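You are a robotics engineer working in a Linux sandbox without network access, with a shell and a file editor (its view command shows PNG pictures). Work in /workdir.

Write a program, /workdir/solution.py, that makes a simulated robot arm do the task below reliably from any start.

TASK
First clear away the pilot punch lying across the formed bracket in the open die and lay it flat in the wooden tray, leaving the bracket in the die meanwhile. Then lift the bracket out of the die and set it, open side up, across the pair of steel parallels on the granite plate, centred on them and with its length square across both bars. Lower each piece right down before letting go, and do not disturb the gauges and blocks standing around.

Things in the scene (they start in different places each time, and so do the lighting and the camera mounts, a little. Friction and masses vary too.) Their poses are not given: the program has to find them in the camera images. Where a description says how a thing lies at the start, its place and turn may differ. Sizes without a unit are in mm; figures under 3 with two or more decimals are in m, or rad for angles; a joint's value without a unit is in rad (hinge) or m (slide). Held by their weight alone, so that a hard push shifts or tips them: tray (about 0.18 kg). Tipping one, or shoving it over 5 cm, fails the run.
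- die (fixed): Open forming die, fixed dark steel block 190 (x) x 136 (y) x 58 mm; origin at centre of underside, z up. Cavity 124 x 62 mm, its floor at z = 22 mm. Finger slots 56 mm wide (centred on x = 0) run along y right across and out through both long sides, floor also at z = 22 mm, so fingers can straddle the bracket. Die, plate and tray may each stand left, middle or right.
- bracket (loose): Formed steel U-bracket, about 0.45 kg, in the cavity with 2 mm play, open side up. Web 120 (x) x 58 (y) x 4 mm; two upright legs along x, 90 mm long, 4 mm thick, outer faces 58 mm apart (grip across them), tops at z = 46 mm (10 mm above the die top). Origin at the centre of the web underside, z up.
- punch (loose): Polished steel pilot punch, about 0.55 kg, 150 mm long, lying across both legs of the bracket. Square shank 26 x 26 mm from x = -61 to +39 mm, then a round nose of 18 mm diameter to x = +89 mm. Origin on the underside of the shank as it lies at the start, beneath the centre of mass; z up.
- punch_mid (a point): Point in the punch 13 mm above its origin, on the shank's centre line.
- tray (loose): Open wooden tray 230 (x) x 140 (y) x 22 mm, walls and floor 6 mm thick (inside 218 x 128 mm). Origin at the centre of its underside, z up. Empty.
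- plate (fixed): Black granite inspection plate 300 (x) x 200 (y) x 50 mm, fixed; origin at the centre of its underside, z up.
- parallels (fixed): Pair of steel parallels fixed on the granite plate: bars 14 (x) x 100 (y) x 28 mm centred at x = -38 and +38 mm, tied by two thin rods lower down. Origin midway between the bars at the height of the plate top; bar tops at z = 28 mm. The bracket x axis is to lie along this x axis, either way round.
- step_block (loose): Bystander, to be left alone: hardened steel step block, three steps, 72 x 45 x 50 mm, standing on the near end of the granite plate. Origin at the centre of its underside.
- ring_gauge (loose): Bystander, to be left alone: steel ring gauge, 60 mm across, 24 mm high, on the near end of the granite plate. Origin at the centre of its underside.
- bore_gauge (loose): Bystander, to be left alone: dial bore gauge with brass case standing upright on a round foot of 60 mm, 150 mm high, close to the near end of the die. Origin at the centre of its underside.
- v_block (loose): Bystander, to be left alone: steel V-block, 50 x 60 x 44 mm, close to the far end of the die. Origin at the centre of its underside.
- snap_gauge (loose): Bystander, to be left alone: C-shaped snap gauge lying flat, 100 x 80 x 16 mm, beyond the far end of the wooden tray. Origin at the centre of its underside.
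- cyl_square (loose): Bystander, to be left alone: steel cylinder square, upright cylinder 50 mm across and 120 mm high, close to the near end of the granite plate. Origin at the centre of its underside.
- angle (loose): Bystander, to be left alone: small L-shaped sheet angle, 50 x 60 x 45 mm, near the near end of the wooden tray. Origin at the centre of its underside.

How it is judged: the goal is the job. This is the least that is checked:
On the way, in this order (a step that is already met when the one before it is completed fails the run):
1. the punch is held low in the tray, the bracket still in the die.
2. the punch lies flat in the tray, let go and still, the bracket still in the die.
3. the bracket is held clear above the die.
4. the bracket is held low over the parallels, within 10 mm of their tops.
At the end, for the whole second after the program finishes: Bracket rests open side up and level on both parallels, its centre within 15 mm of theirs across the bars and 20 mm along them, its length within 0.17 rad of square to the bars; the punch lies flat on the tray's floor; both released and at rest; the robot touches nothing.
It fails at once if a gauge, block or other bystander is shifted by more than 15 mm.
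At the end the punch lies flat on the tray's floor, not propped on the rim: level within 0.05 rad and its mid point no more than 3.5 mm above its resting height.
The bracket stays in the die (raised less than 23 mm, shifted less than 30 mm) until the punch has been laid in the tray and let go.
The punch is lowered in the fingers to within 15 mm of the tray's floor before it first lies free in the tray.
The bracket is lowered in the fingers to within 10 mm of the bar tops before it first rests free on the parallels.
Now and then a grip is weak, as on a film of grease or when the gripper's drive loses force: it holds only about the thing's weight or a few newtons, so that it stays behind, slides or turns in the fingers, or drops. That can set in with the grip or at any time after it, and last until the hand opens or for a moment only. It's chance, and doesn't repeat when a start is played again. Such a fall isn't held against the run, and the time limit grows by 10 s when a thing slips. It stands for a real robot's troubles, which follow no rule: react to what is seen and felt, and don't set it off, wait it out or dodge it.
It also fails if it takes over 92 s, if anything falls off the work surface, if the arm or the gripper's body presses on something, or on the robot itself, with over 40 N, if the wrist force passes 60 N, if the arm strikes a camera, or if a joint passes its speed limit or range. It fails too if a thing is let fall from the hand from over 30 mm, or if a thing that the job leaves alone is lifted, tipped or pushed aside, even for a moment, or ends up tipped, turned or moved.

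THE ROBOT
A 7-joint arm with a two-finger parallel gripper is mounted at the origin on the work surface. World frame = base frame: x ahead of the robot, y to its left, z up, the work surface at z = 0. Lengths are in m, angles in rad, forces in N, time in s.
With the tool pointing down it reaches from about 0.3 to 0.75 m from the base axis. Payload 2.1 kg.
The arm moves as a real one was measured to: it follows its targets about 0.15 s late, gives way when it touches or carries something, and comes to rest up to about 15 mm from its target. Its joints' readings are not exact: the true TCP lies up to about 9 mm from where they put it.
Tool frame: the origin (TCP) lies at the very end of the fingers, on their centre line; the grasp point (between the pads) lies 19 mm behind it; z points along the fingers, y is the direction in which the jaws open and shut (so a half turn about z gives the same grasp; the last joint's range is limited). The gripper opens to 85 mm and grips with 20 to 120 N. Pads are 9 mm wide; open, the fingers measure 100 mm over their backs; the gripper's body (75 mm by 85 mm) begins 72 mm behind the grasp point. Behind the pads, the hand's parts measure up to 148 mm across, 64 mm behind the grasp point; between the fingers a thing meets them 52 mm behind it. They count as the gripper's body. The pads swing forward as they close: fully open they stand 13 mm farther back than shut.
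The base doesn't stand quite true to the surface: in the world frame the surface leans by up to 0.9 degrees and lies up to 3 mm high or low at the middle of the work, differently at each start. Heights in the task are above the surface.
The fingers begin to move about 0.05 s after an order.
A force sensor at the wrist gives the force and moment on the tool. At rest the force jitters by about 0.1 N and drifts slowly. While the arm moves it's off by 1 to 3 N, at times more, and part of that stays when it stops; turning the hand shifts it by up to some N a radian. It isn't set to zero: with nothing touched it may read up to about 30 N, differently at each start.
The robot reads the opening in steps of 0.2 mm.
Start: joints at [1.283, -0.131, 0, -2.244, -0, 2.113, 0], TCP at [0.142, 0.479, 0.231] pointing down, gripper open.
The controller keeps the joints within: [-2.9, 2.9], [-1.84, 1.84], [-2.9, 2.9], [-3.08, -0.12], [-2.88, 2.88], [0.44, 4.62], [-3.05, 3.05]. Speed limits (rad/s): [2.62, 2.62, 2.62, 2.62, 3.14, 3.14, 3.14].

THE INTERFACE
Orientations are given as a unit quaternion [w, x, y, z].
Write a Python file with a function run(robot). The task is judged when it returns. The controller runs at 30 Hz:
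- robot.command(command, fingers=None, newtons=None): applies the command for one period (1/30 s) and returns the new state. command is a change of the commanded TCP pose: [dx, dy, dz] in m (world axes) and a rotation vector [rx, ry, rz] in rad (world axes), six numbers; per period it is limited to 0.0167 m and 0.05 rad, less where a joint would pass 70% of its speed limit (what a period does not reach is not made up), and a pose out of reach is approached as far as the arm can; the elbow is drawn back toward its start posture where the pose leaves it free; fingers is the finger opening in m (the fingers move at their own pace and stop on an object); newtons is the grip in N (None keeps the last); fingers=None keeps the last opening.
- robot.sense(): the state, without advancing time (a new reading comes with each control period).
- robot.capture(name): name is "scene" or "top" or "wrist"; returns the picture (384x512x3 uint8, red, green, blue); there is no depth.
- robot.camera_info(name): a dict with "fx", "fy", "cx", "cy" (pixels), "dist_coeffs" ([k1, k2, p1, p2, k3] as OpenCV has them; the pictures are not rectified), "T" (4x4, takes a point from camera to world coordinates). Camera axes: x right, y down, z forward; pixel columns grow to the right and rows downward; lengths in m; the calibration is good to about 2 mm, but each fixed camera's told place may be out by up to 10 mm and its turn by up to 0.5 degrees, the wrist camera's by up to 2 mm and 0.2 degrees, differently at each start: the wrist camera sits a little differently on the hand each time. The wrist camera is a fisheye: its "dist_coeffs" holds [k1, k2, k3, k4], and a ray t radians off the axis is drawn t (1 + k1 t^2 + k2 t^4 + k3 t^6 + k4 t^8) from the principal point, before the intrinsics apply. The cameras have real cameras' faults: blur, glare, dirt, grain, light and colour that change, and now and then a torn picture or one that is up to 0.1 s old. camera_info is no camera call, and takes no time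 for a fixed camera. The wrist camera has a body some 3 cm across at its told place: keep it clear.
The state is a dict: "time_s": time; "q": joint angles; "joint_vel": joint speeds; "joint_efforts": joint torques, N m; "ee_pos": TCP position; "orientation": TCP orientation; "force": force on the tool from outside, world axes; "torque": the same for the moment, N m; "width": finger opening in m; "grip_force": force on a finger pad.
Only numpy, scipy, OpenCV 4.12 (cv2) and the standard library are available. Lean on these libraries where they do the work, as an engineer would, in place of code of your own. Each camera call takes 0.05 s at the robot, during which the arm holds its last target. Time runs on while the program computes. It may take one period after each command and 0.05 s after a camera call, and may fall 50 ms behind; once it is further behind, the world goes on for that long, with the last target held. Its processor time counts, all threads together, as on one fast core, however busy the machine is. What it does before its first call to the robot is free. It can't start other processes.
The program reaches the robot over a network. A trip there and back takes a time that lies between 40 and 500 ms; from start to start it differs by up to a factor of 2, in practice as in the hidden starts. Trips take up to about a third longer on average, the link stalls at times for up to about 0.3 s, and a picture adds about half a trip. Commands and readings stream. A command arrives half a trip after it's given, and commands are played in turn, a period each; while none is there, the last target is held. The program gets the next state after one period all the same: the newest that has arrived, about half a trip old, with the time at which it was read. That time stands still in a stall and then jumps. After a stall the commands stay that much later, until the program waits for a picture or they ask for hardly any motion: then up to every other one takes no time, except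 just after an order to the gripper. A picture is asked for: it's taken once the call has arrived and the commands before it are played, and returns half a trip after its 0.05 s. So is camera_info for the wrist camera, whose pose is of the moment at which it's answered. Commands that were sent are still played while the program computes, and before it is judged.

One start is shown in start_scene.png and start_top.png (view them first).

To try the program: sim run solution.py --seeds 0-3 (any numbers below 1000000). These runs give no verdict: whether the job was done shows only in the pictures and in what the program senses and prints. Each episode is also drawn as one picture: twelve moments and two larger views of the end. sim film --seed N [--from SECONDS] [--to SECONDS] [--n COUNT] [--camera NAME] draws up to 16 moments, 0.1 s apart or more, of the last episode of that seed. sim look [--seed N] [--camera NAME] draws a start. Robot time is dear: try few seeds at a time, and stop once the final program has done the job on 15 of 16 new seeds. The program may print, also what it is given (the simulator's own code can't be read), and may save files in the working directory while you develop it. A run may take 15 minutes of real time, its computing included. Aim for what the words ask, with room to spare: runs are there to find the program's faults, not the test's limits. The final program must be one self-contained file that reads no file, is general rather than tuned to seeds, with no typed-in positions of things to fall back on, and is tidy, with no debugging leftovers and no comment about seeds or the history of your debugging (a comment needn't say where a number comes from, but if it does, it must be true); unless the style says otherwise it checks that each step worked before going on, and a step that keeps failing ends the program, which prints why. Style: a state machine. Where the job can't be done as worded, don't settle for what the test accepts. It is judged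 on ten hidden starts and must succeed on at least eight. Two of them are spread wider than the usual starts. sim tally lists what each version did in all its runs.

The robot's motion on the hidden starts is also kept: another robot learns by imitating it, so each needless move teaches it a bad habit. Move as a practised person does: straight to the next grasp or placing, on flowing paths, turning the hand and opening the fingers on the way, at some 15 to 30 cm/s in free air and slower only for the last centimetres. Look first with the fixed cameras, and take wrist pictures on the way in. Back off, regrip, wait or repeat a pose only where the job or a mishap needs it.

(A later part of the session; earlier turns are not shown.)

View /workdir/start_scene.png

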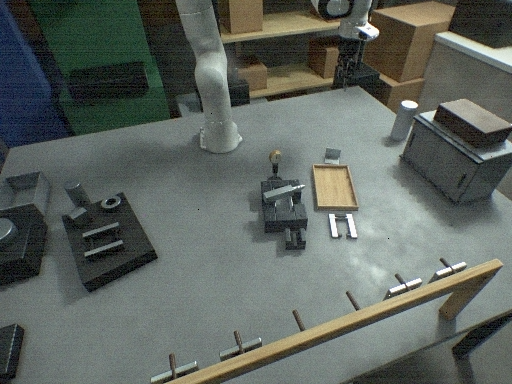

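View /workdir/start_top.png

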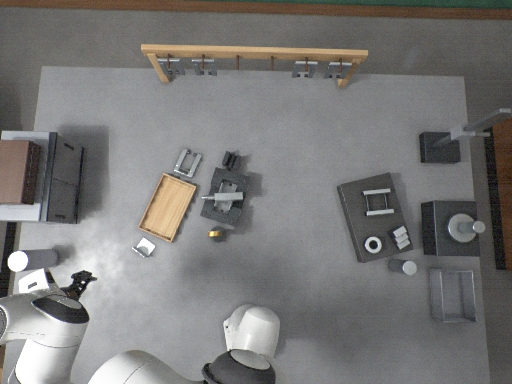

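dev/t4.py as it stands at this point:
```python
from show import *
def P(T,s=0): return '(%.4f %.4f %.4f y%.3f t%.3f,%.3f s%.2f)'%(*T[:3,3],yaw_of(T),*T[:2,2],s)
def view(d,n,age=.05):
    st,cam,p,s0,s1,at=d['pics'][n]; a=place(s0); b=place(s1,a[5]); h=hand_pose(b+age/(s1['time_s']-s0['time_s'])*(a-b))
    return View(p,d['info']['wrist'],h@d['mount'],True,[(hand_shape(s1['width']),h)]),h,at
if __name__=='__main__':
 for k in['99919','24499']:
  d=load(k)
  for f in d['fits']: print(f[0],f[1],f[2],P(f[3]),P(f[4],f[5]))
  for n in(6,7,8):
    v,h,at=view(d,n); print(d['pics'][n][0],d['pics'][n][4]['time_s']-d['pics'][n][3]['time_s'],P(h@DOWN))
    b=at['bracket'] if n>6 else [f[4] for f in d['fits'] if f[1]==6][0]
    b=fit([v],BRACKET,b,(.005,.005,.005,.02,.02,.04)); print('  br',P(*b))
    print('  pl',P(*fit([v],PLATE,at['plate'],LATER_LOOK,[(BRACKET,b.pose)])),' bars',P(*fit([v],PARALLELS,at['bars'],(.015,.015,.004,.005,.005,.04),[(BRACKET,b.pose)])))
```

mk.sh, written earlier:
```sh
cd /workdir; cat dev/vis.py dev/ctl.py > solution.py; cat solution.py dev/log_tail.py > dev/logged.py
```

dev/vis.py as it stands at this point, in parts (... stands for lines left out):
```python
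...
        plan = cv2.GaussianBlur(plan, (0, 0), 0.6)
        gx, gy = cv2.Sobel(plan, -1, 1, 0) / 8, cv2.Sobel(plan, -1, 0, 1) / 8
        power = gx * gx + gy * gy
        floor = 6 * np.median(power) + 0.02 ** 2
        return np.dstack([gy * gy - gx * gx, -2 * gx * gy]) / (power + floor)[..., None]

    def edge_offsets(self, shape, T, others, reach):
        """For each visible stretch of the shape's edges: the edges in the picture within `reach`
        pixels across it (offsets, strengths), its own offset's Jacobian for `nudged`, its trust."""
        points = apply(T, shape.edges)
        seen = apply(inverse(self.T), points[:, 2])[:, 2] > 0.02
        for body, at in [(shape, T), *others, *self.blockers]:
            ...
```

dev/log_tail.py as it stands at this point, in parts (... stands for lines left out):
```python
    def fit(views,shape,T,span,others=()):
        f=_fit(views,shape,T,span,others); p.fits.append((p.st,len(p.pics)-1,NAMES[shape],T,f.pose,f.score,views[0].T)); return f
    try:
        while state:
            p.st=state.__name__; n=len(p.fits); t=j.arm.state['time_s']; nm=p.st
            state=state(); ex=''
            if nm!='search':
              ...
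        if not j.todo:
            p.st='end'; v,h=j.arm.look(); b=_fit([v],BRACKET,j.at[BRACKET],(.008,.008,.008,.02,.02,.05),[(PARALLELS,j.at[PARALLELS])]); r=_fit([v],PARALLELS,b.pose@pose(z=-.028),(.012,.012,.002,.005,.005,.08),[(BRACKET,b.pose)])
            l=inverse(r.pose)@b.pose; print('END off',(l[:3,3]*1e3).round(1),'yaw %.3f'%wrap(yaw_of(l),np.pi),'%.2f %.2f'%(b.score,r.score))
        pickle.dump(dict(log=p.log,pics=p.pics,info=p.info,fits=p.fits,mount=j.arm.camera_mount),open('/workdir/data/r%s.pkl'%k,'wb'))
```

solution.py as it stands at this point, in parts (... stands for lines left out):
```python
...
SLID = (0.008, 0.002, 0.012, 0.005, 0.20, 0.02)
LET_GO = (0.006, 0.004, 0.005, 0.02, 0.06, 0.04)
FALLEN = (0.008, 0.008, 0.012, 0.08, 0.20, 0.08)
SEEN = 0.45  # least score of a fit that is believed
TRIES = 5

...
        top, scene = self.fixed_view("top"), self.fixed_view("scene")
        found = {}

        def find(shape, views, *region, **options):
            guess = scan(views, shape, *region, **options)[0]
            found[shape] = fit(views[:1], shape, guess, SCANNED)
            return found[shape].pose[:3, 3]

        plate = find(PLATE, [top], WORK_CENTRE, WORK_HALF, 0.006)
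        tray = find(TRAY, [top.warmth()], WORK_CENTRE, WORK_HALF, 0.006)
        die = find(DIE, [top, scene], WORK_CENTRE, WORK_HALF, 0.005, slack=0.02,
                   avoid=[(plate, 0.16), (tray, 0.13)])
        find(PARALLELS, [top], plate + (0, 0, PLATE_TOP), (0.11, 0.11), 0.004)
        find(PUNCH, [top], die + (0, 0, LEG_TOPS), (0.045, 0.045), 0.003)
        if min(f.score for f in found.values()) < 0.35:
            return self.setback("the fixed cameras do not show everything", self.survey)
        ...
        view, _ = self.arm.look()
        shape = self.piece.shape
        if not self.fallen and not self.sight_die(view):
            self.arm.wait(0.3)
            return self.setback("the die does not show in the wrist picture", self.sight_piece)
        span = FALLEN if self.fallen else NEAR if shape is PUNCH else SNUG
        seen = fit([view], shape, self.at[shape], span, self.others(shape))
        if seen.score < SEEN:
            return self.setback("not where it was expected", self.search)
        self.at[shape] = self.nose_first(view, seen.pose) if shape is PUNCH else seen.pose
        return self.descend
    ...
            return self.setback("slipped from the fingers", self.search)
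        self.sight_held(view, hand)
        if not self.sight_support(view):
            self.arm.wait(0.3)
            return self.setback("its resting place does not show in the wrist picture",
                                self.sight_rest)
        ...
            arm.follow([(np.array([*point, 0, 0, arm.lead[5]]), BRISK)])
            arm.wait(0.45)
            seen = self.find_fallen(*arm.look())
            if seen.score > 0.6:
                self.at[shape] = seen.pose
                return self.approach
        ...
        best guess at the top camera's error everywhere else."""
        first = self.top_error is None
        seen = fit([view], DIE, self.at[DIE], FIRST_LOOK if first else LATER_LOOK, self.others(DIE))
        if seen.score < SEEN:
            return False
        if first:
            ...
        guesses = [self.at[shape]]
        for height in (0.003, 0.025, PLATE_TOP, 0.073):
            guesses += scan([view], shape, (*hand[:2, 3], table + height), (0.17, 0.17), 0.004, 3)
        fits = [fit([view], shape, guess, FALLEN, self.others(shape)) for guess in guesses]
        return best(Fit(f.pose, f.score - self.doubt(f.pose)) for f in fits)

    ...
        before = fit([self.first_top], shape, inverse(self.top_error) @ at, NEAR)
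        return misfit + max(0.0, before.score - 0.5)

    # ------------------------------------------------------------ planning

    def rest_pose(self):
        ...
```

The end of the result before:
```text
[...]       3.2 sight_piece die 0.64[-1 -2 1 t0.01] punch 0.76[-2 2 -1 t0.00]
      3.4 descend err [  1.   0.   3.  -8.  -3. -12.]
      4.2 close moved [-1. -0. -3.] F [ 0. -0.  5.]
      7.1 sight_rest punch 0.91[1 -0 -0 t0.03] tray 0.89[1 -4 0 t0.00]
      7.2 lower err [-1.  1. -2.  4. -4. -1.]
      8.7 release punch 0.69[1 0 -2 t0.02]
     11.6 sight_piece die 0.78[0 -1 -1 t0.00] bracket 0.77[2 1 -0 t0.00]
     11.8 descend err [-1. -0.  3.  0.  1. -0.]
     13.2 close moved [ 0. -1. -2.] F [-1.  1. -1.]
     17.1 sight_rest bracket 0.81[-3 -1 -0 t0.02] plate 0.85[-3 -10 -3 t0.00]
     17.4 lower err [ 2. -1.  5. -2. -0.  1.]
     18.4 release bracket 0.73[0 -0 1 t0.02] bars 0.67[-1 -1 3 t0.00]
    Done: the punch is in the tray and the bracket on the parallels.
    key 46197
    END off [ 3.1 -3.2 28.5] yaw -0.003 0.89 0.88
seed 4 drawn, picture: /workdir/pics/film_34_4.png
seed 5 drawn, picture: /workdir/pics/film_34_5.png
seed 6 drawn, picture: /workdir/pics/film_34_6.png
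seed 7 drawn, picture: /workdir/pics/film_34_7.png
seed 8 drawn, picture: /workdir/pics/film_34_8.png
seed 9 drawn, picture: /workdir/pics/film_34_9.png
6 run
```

```bash
cd /workdir; python3 dev/show.py p 77189; python3 - <<'E'
import sys; sys.path.insert(0,'dev')
from t4 import *
for f in load('77189')['fits']:
    if f[2]=='punch' and f[1]<7 and f[6][2,3]<.6 or f[0]=='survey': print(f[0],f[1],P(f[3]),P(f[4],f[5]))
E
```

View /workdir/pics/a.png

```text
survey 1 (0.6000 0.0120 0.0000 y-0.087 t0.000,0.000 s0.00) (0.6031 0.0103 -0.0008 y-0.098 t0.000,0.000 s0.74)
survey 1 (0.4980 -0.2580 0.0000 y0.349 t0.000,0.000 s0.00) (0.4988 -0.2623 0.0006 y0.358 t-0.000,0.000 s0.74)
survey 1 (0.4150 0.3200 0.0000 y-0.175 t0.000,0.000 s0.00) (0.4134 0.3216 -0.0000 y-0.127 t-0.000,0.000 s0.62)
survey 1 (0.6551 -0.0057 0.0492 y0.175 t0.000,0.000 s0.00) (0.6566 -0.0054 0.0492 y0.211 t-0.000,0.000 s0.82)
survey 1 (0.3894 0.3606 0.0680 y-0.262 t0.000,0.000 s0.00) (0.3887 0.3619 0.0681 y-0.270 t0.000,0.000 s0.56)
sight_piece 2 (0.3985 0.3679 0.0736 y-0.266 t0.000,0.000 s0.00) (0.3935 0.3782 0.0732 y-0.214 t0.000,-0.000 s0.45)
search 3 (0.3985 0.3679 0.0736 y-0.266 t0.000,0.000 s0.00) (0.3969 0.3726 0.0733 y-0.319 t0.005,0.013 s0.58)
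search 3 (0.4883 0.3418 0.0085 y1.134 t0.000,0.000 s0.00) (0.4883 0.3418 0.0085 y1.134 t0.000,0.000 s0.00)
search 3 (0.5283 0.3098 0.0085 y1.396 t0.000,0.000 s0.00) (0.5283 0.3098 0.0085 y1.396 t0.000,0.000 s0.00)
search 3 (0.5323 0.3418 0.0085 y1.396 t0.000,0.000 s0.00) (0.5323 0.3418 0.0085 y1.396 t0.000,0.000 s0.00)
search 3 (0.5523 0.3818 0.0305 y-0.436 t0.000,0.000 s0.00) (0.5523 0.3818 0.0305 y-0.436 t0.000,0.000 s0.00)
search 3 (0.4763 0.3458 0.0305 y1.134 t0.000,0.000 s0.00) (0.4763 0.3458 0.0305 y1.134 t0.000,0.000 s0.00)
search 3 (0.5123 0.3098 0.0305 y1.484 t0.000,0.000 s0.00) (0.5123 0.3098 0.0305 y1.484 t0.000,0.000 s0.00)
search 3 (0.4683 0.3538 0.0555 y1.047 t0.000,0.000 s0.00) (0.4665 0.3549 0.0609 y1.066 t0.005,0.121 s0.70)
search 3 (0.5323 0.3778 0.0555 y-0.436 t0.000,0.000 s0.00) (0.5323 0.3778 0.0555 y-0.436 t0.000,0.000 s0.00)
search 3 (0.4003 0.3858 0.0555 y-0.087 t0.000,0.000 s0.00) (0.4029 0.3826 0.0499 y-0.136 t0.063,-0.016 s0.72)
search 3 (0.3963 0.3778 0.0785 y-0.175 t0.000,0.000 s0.00) (0.3979 0.3721 0.0897 y-0.274 t-0.074,0.021 s0.58)
search 3 (0.5563 0.4858 0.0785 y0.524 t0.000,0.000 s0.00) (0.5563 0.4858 0.0785 y0.524 t0.000,0.000 s0.00)
search 3 (0.4563 0.3578 0.0785 y1.047 t0.000,0.000 s0.00) (0.4586 0.3571 0.0789 y1.055 t-0.045,-0.006 s0.65)
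sight_piece 4 (0.4665 0.3549 0.0609 y1.066 t0.005,0.121 s0.00) (0.4580 0.3504 0.0515 y1.026 t0.038,0.155 s0.41)
search 5 (0.4665 0.3549 0.0609 y1.066 t0.005,0.121 s0.00) (0.4560 0.3490 0.0526 y1.098 t-0.010,0.086 s0.39)
search 5 (0.4371 0.3209 0.0085 y1.047 t0.000,0.000 s0.00) (0.4399 0.3192 0.0150 y1.063 t0.015,0.063 s0.70)
search 5 (0.4131 0.3809 0.0085 y-0.262 t0.000,0.000 s0.00) (0.4131 0.3809 0.0085 y-0.262 t0.000,0.000 s0.00)
search 5 (0.4491 0.3369 0.0085 y1.047 t0.000,0.000 s0.00) (0.4475 0.3375 0.0178 y1.116 t0.010,0.022 s0.27)
search 5 (0.4091 0.3769 0.0305 y-0.262 t0.000,0.000 s0.00) (0.4060 0.3652 0.0288 y-0.263 t-0.029,-0.034 s0.68)
search 5 (0.4411 0.3209 0.0305 y1.047 t0.000,0.000 s0.00) (0.4401 0.3191 0.0530 y1.059 t0.012,0.072 s0.67)
search 5 (0.4851 0.3489 0.0305 y1.134 t0.000,0.000 s0.00) (0.4851 0.3489 0.0305 y1.134 t0.000,0.000 s0.00)
search 5 (0.4091 0.3689 0.0555 y-0.262 t0.000,0.000 s0.00) (0.4083 0.3691 0.0615 y-0.225 t-0.064,-0.018 s0.51)
search 5 (0.4411 0.3209 0.0555 y1.047 t0.000,0.000 s0.00) (0.4420 0.3224 0.0703 y1.059 t-0.026,-0.026 s0.87)
search 5 (0.4291 0.3649 0.0555 y-0.262 t0.000,0.000 s0.00) (0.4333 0.3628 0.0648 y-0.207 t0.033,-0.031 s0.46)
search 5 (0.4131 0.3609 0.0785 y-0.175 t0.000,0.000 s0.00) (0.4150 0.3624 0.0831 y-0.173 t-0.037,-0.053 s0.63)
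search 5 (0.3931 0.5169 0.0785 y-1.309 t0.000,0.000 s0.00) (0.3931 0.5169 0.0785 y-1.309 t0.000,0.000 s0.00)
search 5 (0.4411 0.3209 0.0785 y1.047 t0.000,0.000 s0.00) (0.4415 0.3216 0.0722 y1.061 t-0.008,0.004 s0.91)
sight_piece 6 (0.4401 0.3191 0.0530 y1.059 t0.012,0.072 s0.00) (0.4422 0.3223 0.0726 y1.056 t-0.063,-0.036 s0.82)
```

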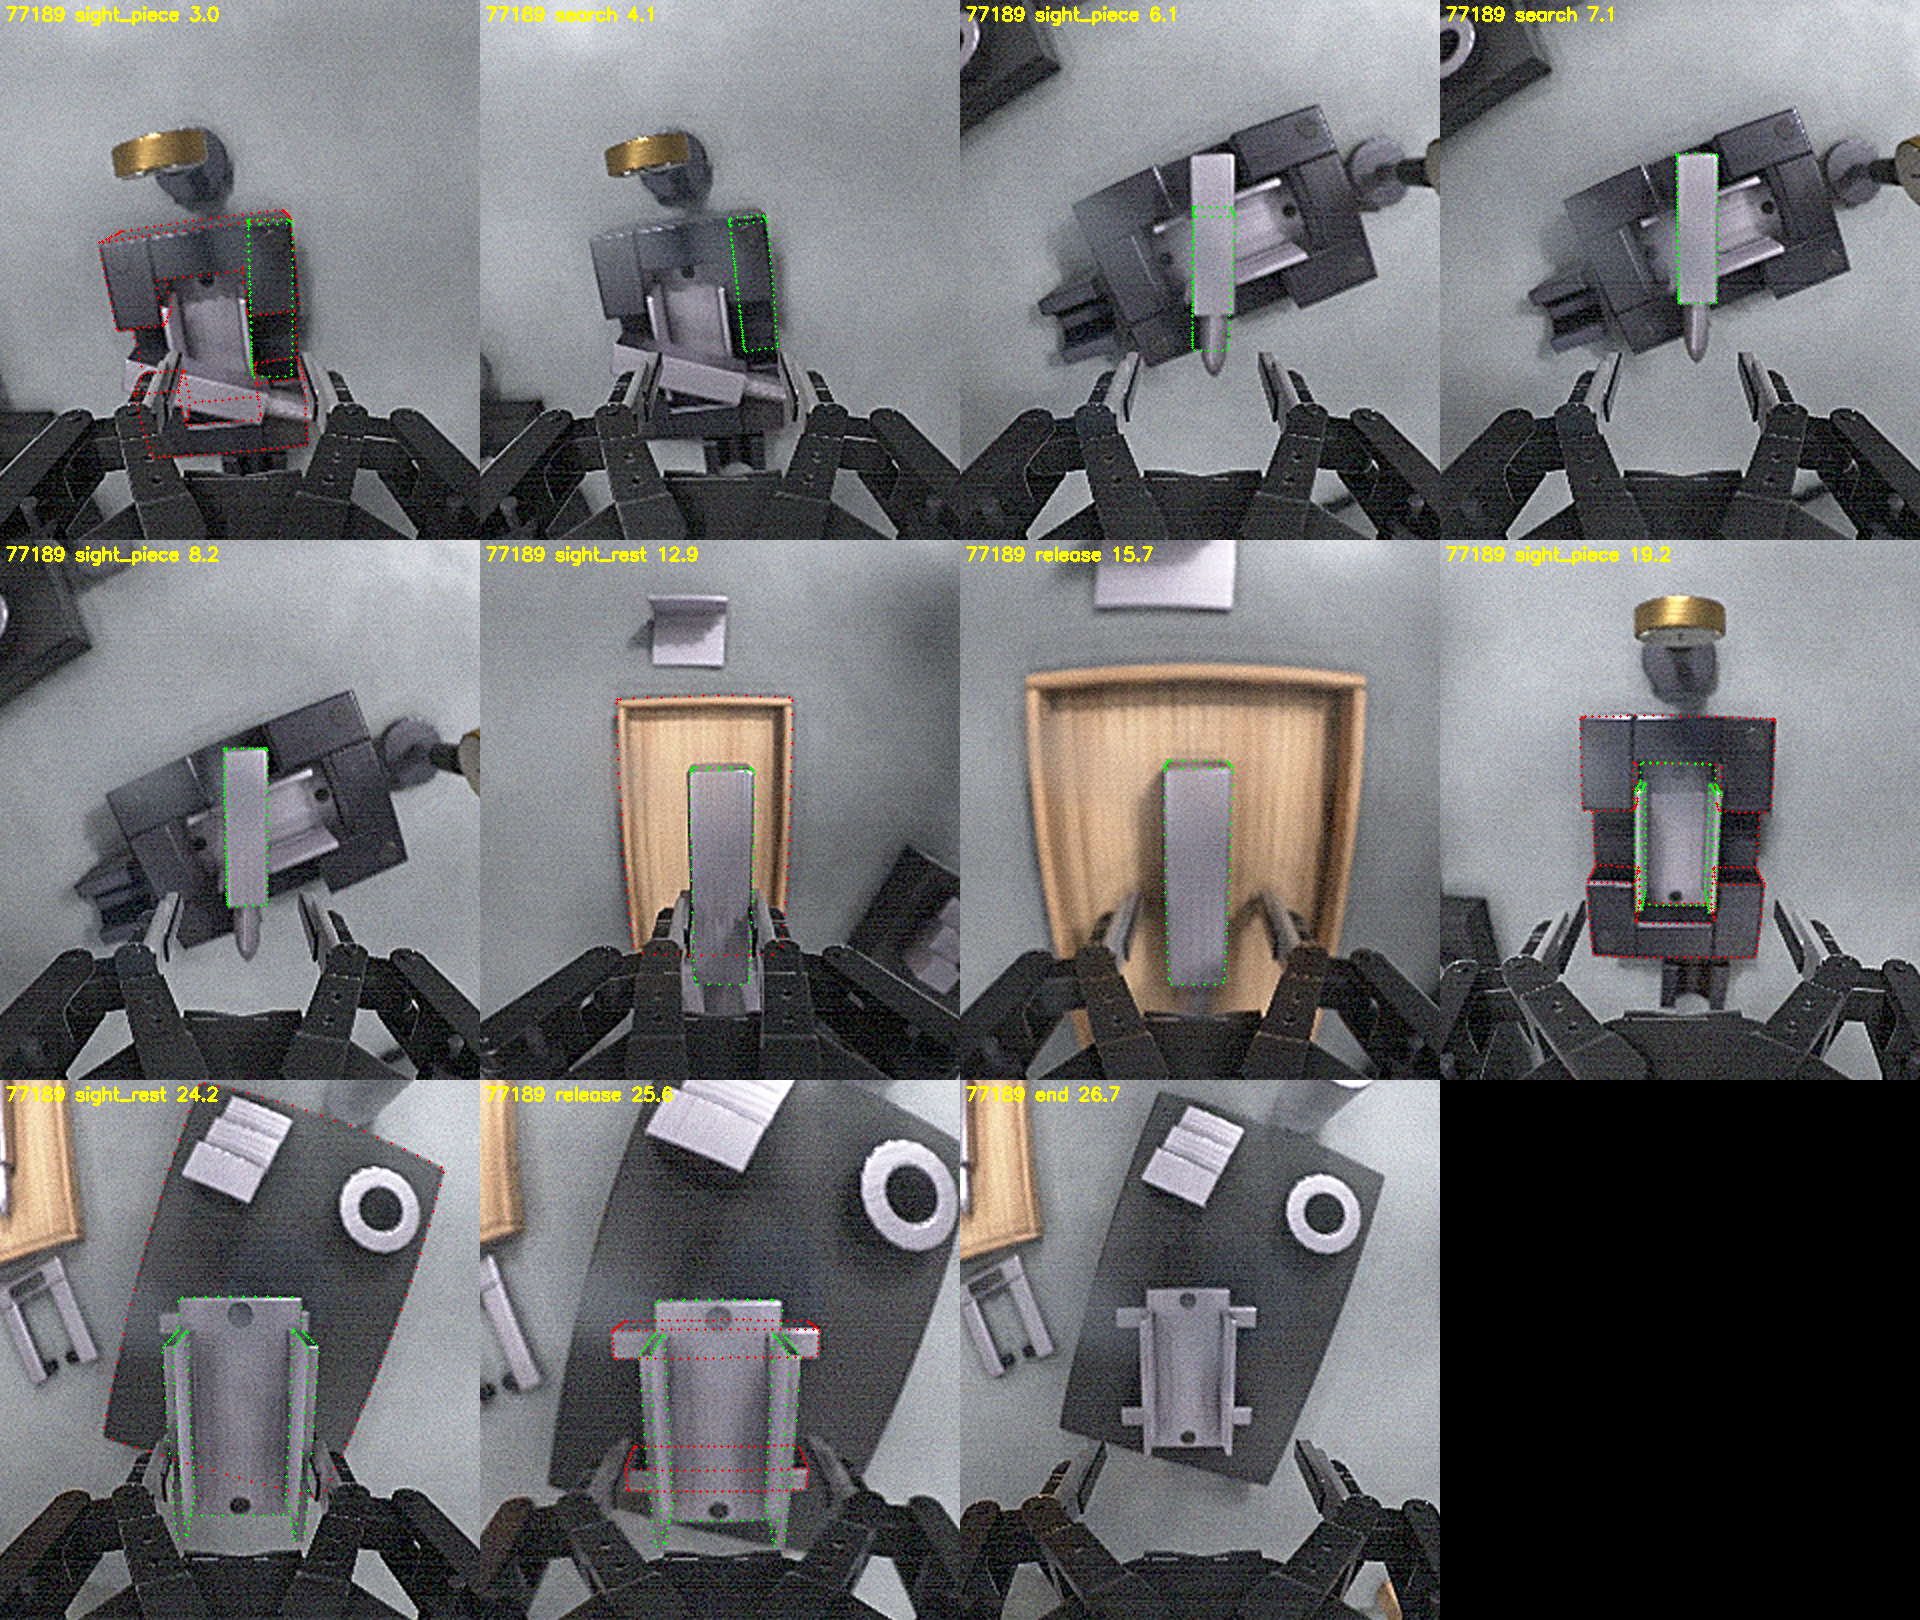

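```bash
cd /workdir; python3 - <<'E'
s=open('dev/vis.py').read()
s=s.replace("""        floor = 6 * np.median(power) + 0.02 ** 2
        return np.dstack([gy * gy - gx * gx, -2 * gx * gy]) / (power + floor)[..., None]""","""        floor = 6 * np.median(power) + 0.02 ** 2
        edges = np.dstack([gy * gy - gx * gx, -2 * gx * gy]) / (power + floor)[..., None]
        for body, at in self.blockers:
            i, j = np.meshgrid(np.arange(1, size[0], 3), np.arange(1, size[1], 3))
            hidden = body.hides(at, corner + cell * np.dstack([i, j, 0 * i]), self.T[:3, 3])
            edges[cv2.resize(hidden.astype(np.uint8), size) > 0] = 0
        return edges""")
open('dev/vis.py','w').write(s)
s=open('dev/ctl.py').read()
s=s.replace("""        def find(shape, views, *region, **options):
            guess = scan(views, shape, *region, **options)[0]
            found[shape] = fit(views[:1], shape, guess, SCANNED)
""","""        def find(shape, views, *region, **options):
            guesses = scan(views, shape, *region, **options)
            found[shape] = best(fit(views[:1], shape, guess, SCANNED) for guess in guesses)
""")
s=s.replace("""(0, 0, PLATE_TOP), (0.11, 0.11), 0.004)""","""(0, 0, PLATE_TOP), (0.11, 0.11), 0.004, count=2)""")
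s=s.replace("""(0, 0, LEG_TOPS), (0.045, 0.045), 0.003)""","""(0, 0, LEG_TOPS), (0.04, 0.04), 0.003, count=4)""")
s=s.replace("slack=0.02,\n","count=2, slack=0.02,\n")
s=s.replace("""        if seen.score < SEEN:
            return self.setback("not where""","""        if seen.score < (SURE if self.fallen or shape is PUNCH else SEEN):
            return self.setback("not where""")
s=s.replace("SEEN = 0.45  # least score of a fit that is believed","SEEN, SURE = 0.45, 0.58  # least score of a fit: where it is expected, where it could be mistaken")
s=s.replace("if seen.score > 0.6:","if seen.score > SURE:")
a=s.index("        fits = [fit([view], shape, guess, FALLEN"); b=s.index("    # ------------------------------------------------------------ planning")
s=s[:a]+'''        fits = [fit([view], shape, guess, FALLEN) for guess in guesses]
        return best(Fit(f.pose, f.score - self.doubt(view, f.pose)) for f in fits)

    def doubt(self, view, at):
        """How unlikely it is that the piece lies at this pose: it would float or be sunk in
        something, it is a punch without a nose, or the like lay there at the start."""
        shape = self.piece.shape
        points = apply(at, shape.edges).reshape(-1, 3)
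        ground = np.full(len(points), self.at[DIE][2, 3])
        for other, where in [*self.others(shape), (TRAY_WALLS, self.at[TRAY])]:
            ground = np.maximum(ground, other.top_under(where, points))
        gaps = points[:, 2] - ground
        doubt = 15 * max(0.0, gaps.min() - 0.014, -np.percentile(gaps, 10) - 0.010)
        if shape is PUNCH:
            ends = [view.nose_contrast(T) for T in (at, at @ END_FOR_END)]
            doubt += 0.5 * max(0.0, 0.5 - max(0.3 if c is None else c for c in ends))
        if np.linalg.norm((at - self.at[DIE])[:2, 3]) > 0.04:
            before = fit([self.first_top], shape, inverse(self.top_error) @ at, NEAR)
            doubt += max(0.0, before.score - 0.55)
        return doubt

'''+s[b:]
s=s.replace("""            self.arm.wait(0.3)
            return self.setback("the die does""","""            self.arm.wait(0.3)
            return self.setback("the die does""")
s=s.replace("seen = fit([view], shape, self.at[shape], span, self.others(shape))","seen = fit([view], shape, self.at[shape], span, [] if self.fallen else self.others(shape))")
open('dev/ctl.py','w').write(s)
s=open('dev/log_tail.py').read()
s=s.replace("    try:\n        while state","""    _ff=j.find_fallen
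    def ff(v,h):
        f=_ff(v,h); p.fits.append(('search',len(p.pics)-1,NAMES[j.piece.shape],f.pose,f.pose,2+f.score,v.T)); print('      found %.2f'%f.score,f.pose[:3,3].round(3),'tilt %.2f'%tilt_of(f.pose)); return f
    j.find_fallen=ff
    try:\n        while state""")
s=s.replace("mount=j.arm.camera_mount","mount=j.arm.camera_mount,top_error=j.top_error")
open('dev/log_tail.py','w').write(s)
E
cat > dev/inj.py <<'E'
_I={'n':0,'done':set(),'t':None}
def inject(s,c,f,n):
    j=s.job
    if _I['t'] is not None:
        _I['t']+=1
        if _I['t']==5: f=0.0 if f is None else f; _I['t']=None
    if s.st=='carry' and j.piece.name not in _I['done']:
        h=int(abs(s.info['top']['T'][0,3])*1e7)+len(j.todo)*7919
        frac=np.random.default_rng(h+SALT).uniform(0,1)
        a=j.taken_at[:2]; b=j.rest_pose()[:2,3]
        if np.linalg.norm(j.arm.place[:2]-a)>frac*.92*np.linalg.norm(b-a) and j.arm.place[2]>j.taken_at[2]+.03:
            _I['done'].add(j.piece.name); _I['t']=0; f=j.piece.width+.008; print('      INJECT',j.piece.name,'%.2f'%frac)
    return c,f,n
SALT=0
E
cat >> dev/mk.sh <<'E'
cat dev/logged.py dev/inj.py > dev/injected.py
E
sh dev/mk.sh; sim run dev/injected.py --seeds 10-15 | grep -v 'descend\|close\|peaks'
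```

```text
seed 10: ran (49.11 s, 4.24 s of it while the program computed)
  printed:
      0.0 survey plate 0.84 tray 0.77 die 0.60 die 0.35 bars 0.94 bars 0.74 punch 0.67 punch 0.57 punch 0.51 punch 0.67
      2.8 sight_piece die 0.77[9 0 3 t0.02] punch 0.72[-2 -0 0 t0.00]
          INJECT punch 0.66
    6.7 s, punch: slipped from the fingers
          found 0.85 [0.5   0.067 0.006] tilt 0.02
      8.7 sight_piece punch 0.90[1 1 1 t0.05]
     11.8 sight_rest punch 0.90[-3 -1 1 t0.02] tray 0.92[-7 -5 0 t0.00]
     12.0 lower err [-1. -1. -2. -6. -5.  4.]
     13.6 release punch 0.76[-2 0 -2 t0.02]
     16.4 sight_piece die 0.72[1 -4 1 t0.01] bracket 0.63[1 -0 1 t0.00]
          INJECT bracket 0.85
    21.6 s, bracket: slipped from the fingers
          found 0.52 [0.526 0.39  0.036] tilt 0.12
          found 0.61 [0.525 0.391 0.043] tilt 0.05
     27.4 sight_piece bracket 0.59[-2 -3 -2 t0.10]
          found 0.61 [0.521 0.386 0.044] tilt 0.13
     32.0 sight_piece bracket 0.61[-1 0 2 t0.14]
          found 0.64 [0.52  0.387 0.05 ] tilt 0.17
     36.7 sight_piece bracket 0.64[0 -0 -1 t0.18]
          found 0.64 [0.52  0.387 0.05 ] tilt 0.17
     41.2 sight_piece bracket 0.61[-0 -0 -3 t0.17]
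          found 0.66 [0.52  0.387 0.051] tilt 0.17
     45.7 sight_piece bracket 0.62[0 -0 -3 t0.16]
    key 90275
seed 11: ran (31.17 s, 3.13 s of it while the program computed)
  printed:
      0.0 survey plate 0.74 tray 0.58 die 0.54 die 0.54 bars 0.90 bars 0.60 punch 0.82 punch 0.81 punch 0.50 punch 0.41
      3.7 sight_piece die 0.69[18 -4 3 t0.01] punch 0.80[-2 2 -1 t0.00]
          INJECT punch 0.96
      7.7 sight_rest punch 0.24[1 1 -3 t0.02] punch 0.20[6 1 -4 t1.12] punch 0.19[4 0 -5 t0.77] punch 0.24[2 3 -4 t0.39] punch 0.24[2 2 -7 t0.02] punch 0.26[-5 2 -4 t0.19] punch 0.41[4 2 5 t0.78] punch 0.49[7 2 7 t1.15] tray 0.90[-6 -5 -0 t0.00]
    7.9 s, punch: slipped from the fingers
      7.8 lower err [ -5.   9. 148.   8. 347.  11.]
          found 0.87 [ 0.365 -0.264  0.011] tilt 0.07
      9.7 sight_piece punch 0.79[1 0 -1 t0.09]
     12.9 sight_rest punch 0.89[2 0 -1 t0.01] tray 0.89[1 -1 -0 t0.00]
     13.0 lower err [-0. -0.  0. -3. -8.  0.]
     14.7 release punch 0.70[-1 1 1 t0.03]
     17.2 sight_piece die 0.76[2 -4 -3 t0.01] bracket 0.71[-0 -1 0 t0.00]
          INJECT bracket 0.78
    21.8 s, bracket: slipped from the fingers
          found 0.57 [ 0.507 -0.104  0.015] tilt 0.23
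          found 0.57 [0.495 0.375 0.062] tilt 0.13
          found 0.40 [ 0.505 -0.103  0.007] tilt 0.06
          found 0.50 [0.417 0.445 0.067] tilt 0.13
    Stopped bracket: not found lying so that the hand can take it
    key 68883
seed 12: ran (30.79 s, 3.2 s of it while the program computed)
  printed:
      0.0 survey plate 0.57 tray 0.85 die 0.63 die 0.63 bars 0.85 bars 0.77 punch 0.86 punch 0.55 punch 0.86 punch 0.45
      3.1 sight_piece die 0.63[7 -5 -1 t0.00] punch 0.75[-2 -1 0 t0.00]
          INJECT punch 0.38
    6.3 s, punch: slipped from the fingers
          found 0.93 [ 0.53   0.252 -0.001] tilt 0.08
      8.3 sight_piece punch 0.93[1 -1 -1 t0.08]
     11.9 sight_rest punch 0.89[-5 0 -1 t0.04] tray 0.82[3 -26 1 t0.00]
     12.0 lower err [-1.  0. -2.  3. -3.  2.]
     13.7 release punch 0.82[-0 -0 3 t0.01]
     16.4 sight_piece die 0.76[1 -2 3 t0.01] bracket 0.77[-0 -0 1 t0.00]
          INJECT bracket 0.86
    21.6 s, bracket: slipped from the fingers
          found 0.43 [ 0.53  -0.355  0.076] tilt 0.07
          found 0.56 [0.591 0.367 0.039] tilt 0.13
          found 0.56 [ 0.576 -0.047  0.028] tilt 0.12
          found 0.36 [ 0.397 -0.394  0.059] tilt 0.03
    Stopped bracket: not found lying so that the hand can take it
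    key 47804
seed 13: ran (33.82 s, 2.14 s of it while the program computed)
  printed:
      0.0 survey plate 0.75 tray 0.76 die 0.66 die 0.66 bars 0.90 bars 0.69 punch 0.91 punch 0.50 punch 0.53 punch 0.44
      2.8 sight_piece die 0.75[1 -9 -1 t0.01] punch 0.76[-1 3 1 t0.00]
          INJECT punch 0.56
    6.0 s, punch: slipped from the fingers
          found 0.76 [ 0.611 -0.103  0.008] tilt 0.08
      8.1 sight_piece punch 0.63[-1 5 -1 t0.08]
          found 0.78 [ 0.609 -0.111  0.012] tilt 0.05
     13.5 sight_piece punch 0.74[2 0 -8 t0.05]
          found 0.84 [ 0.613 -0.11   0.005] tilt 0.05
     18.9 sight_piece punch 0.87[0 0 2 t0.07]
          found 0.83 [ 0.609 -0.11   0.01 ] tilt 0.05
     24.2 sight_piece punch 0.86[6 2 -8 t0.06]
          found 0.76 [ 0.612 -0.109  0.004] tilt 0.04
     29.6 sight_piece punch 0.84[1 0 -0 t0.05]
    key 42995
seed 14: ran (42.23 s, 1.32 s of it while the program computed)
  printed:
      0.0 survey plate 0.76 tray 0.79 die 0.74 die 0.48 bars 0.91 bars 0.91 punch 0.85 punch 0.47 punch 0.60 punch 0.60
      4.9 sight_piece die 0.68[1 -18 4 t0.01] punch 0.77[1 2 0 t0.00]
          INJECT punch 0.91
    9.4 s, punch: slipped from the fingers
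          found 0.93 [0.613 0.146 0.001] tilt 0.04
     11.5 sight_piece punch 0.96[1 -1 1 t0.07]
     15.0 sight_rest punch 0.83[0 -0 1 t0.06] tray 0.86[-4 12 -0 t0.00]
     15.1 lower err [-1.  0. -8. -2. -4. -3.]
     16.9 release punch 0.81[-2 1 1 t0.02]
     20.2 sight_piece die 0.75[1 0 2 t0.01] bracket 0.77[0 -3 1 t0.00]
          INJECT bracket 0.54
    24.9 s, bracket: slipped from the fingers
          found 0.75 [0.422 0.109 0.024] tilt 0.05
     27.5 sight_piece bracket 0.66[-3 -2 -2 t0.04]
     31.9 sight_rest bracket 0.69[0 3 -0 t0.05] plate 0.85[17 12 -10 t0.01]
    33.0 s, bracket: did not come down on its resting place
     32.0 lower err [ 2.  2. 24. -0. -2.  0.]
     33.9 sight_rest bracket 0.71[-1 0 2 t0.04] plate 0.83[1 2 -2 t0.01]
    34.9 s, bracket: did not come down on its resting place
     34.1 lower err [ 4.  2. 27.  0. -8. -5.]
     35.8 sight_rest bracket 0.68[-0 -0 0 t0.03] plate 0.83[-1 -1 -3 t0.01]
    36.9 s, bracket: did not come down on its resting place
     36.0 lower err [ 3.  2. 29. -0. -7. -4.]
     37.8 sight_rest bracket 0.68[-0 0 0 t0.02] plate 0.85[1 1 3 t0.01]
    38.9 s, bracket: did not come down on its resting place
     38.0 lower err [ 3.  3. 26.  2. -8. -4.]
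     39.8 sight_rest bracket 0.69[-0 -0 -1 t0.02] plate 0.84[0 0 -0 t0.01]
    Stopped bracket: did not come down on its resting place (5 times)
    key 14020
seed 15: ran (55.64 s, 8.75 s of it while the program computed)
  printed:
      0.0 survey plate 0.74 tray 0.76 die 0.68 die 0.67 bars 0.97 bars 0.97 punch 0.87 punch 0.71 punch 0.51 punch 0.61
      4.0 sight_piece die 0.68[11 -12 3 t0.00] punch 0.83[-1 -1 -1 t0.00]
          INJECT punch 0.88
      8.0 sight_rest punch 0.39[-1 2 0 t0.02] punch 0.34[2 1 -1 t0.95] punch 0.39[4 2 -5 t0.73] punch 0.36[4 2 -13 t0.49] punch 0.38[-0 3 0 t0.02] punch 0.35[-5 1 -8 t0.20] punch 0.36[-0 -2 -1 t0.88] punch 0.62[10 2 5 t1.18] tray 0.82[-3 -4 -1 t0.00]
    8.5 s, punch: slipped from the fingers
      8.4 lower err [  -3.    2.  146. -112.  332.  -10.]
          found 0.92 [ 0.384 -0.306 -0.001] tilt 0.09
     10.4 sight_piece punch 0.92[0 -0 -1 t0.12]
     14.0 sight_rest punch 0.90[2 -1 -1 t0.02] tray 0.87[4 0 -0 t0.00]
     14.3 lower err [-1.  0. -7. -3. -2. -1.]
     15.9 release punch 0.92[-1 -3 -2 t0.01]
     19.0 sight_piece die 0.77[-3 -2 -0 t0.00] bracket 0.82[0 -2 0 t0.00]
          INJECT bracket 0.16
    22.4 s, bracket: slipped from the fingers
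          found 0.49 [0.541 0.093 0.003] tilt 0.21
          found 0.57 [0.626 0.01  0.076] tilt 0.11
          found 0.48 [0.511 0.261 0.052] tilt 0.03
          found 0.65 [ 0.551  0.106 -0.007] tilt 0.04
    32.1 s, bracket: not where it was expected
     32.0 sight_piece bracket 0.48[-0 -4 -8 t0.12]
          found 0.53 [0.513 0.254 0.059] tilt 0.12
          found 0.66 [0.525 0.096 0.008] tilt 0.26
    36.8 s, bracket: not where it was expected
     36.6 sight_piece bracket 0.51[11 4 6 t0.21]
          found 0.56 [ 0.555  0.104 -0.004] tilt 0.21
          found 0.51 [0.682 0.045 0.066] tilt 0.11
          found 0.45 [0.439 0.259 0.054] tilt 0.15
          found 0.58 [ 0.627 -0.047  0.036] tilt 0.06
    46.3 s, bracket: not where it was expected
     46.2 sight_piece bracket 0.55[7 -0 -8 t0.08]
          found 0.46 [ 0.712 -0.046  0.062] tilt 0.03
          found 0.53 [ 0.633 -0.009  0.079] tilt 0.13
          found 0.54 [0.685 0.036 0.047] tilt 0.14
          found 0.49 [ 0.619 -0.048  0.031] tilt 0.09
    Stopped bracket: not found lying so that the hand can take it
    key 56130
seed 10 drawn, picture: /workdir/pics/film_40_10.png
seed 11 drawn, picture: /workdir/pics/film_40_11.png
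seed 12 drawn, picture: /workdir/pics/film_40_12.png
seed 13 drawn, picture: /workdir/pics/film_40_13.png
seed 14 drawn, picture: /workdir/pics/film_40_14.png
seed 15 drawn, picture: /workdir/pics/film_40_15.png
6 run
```

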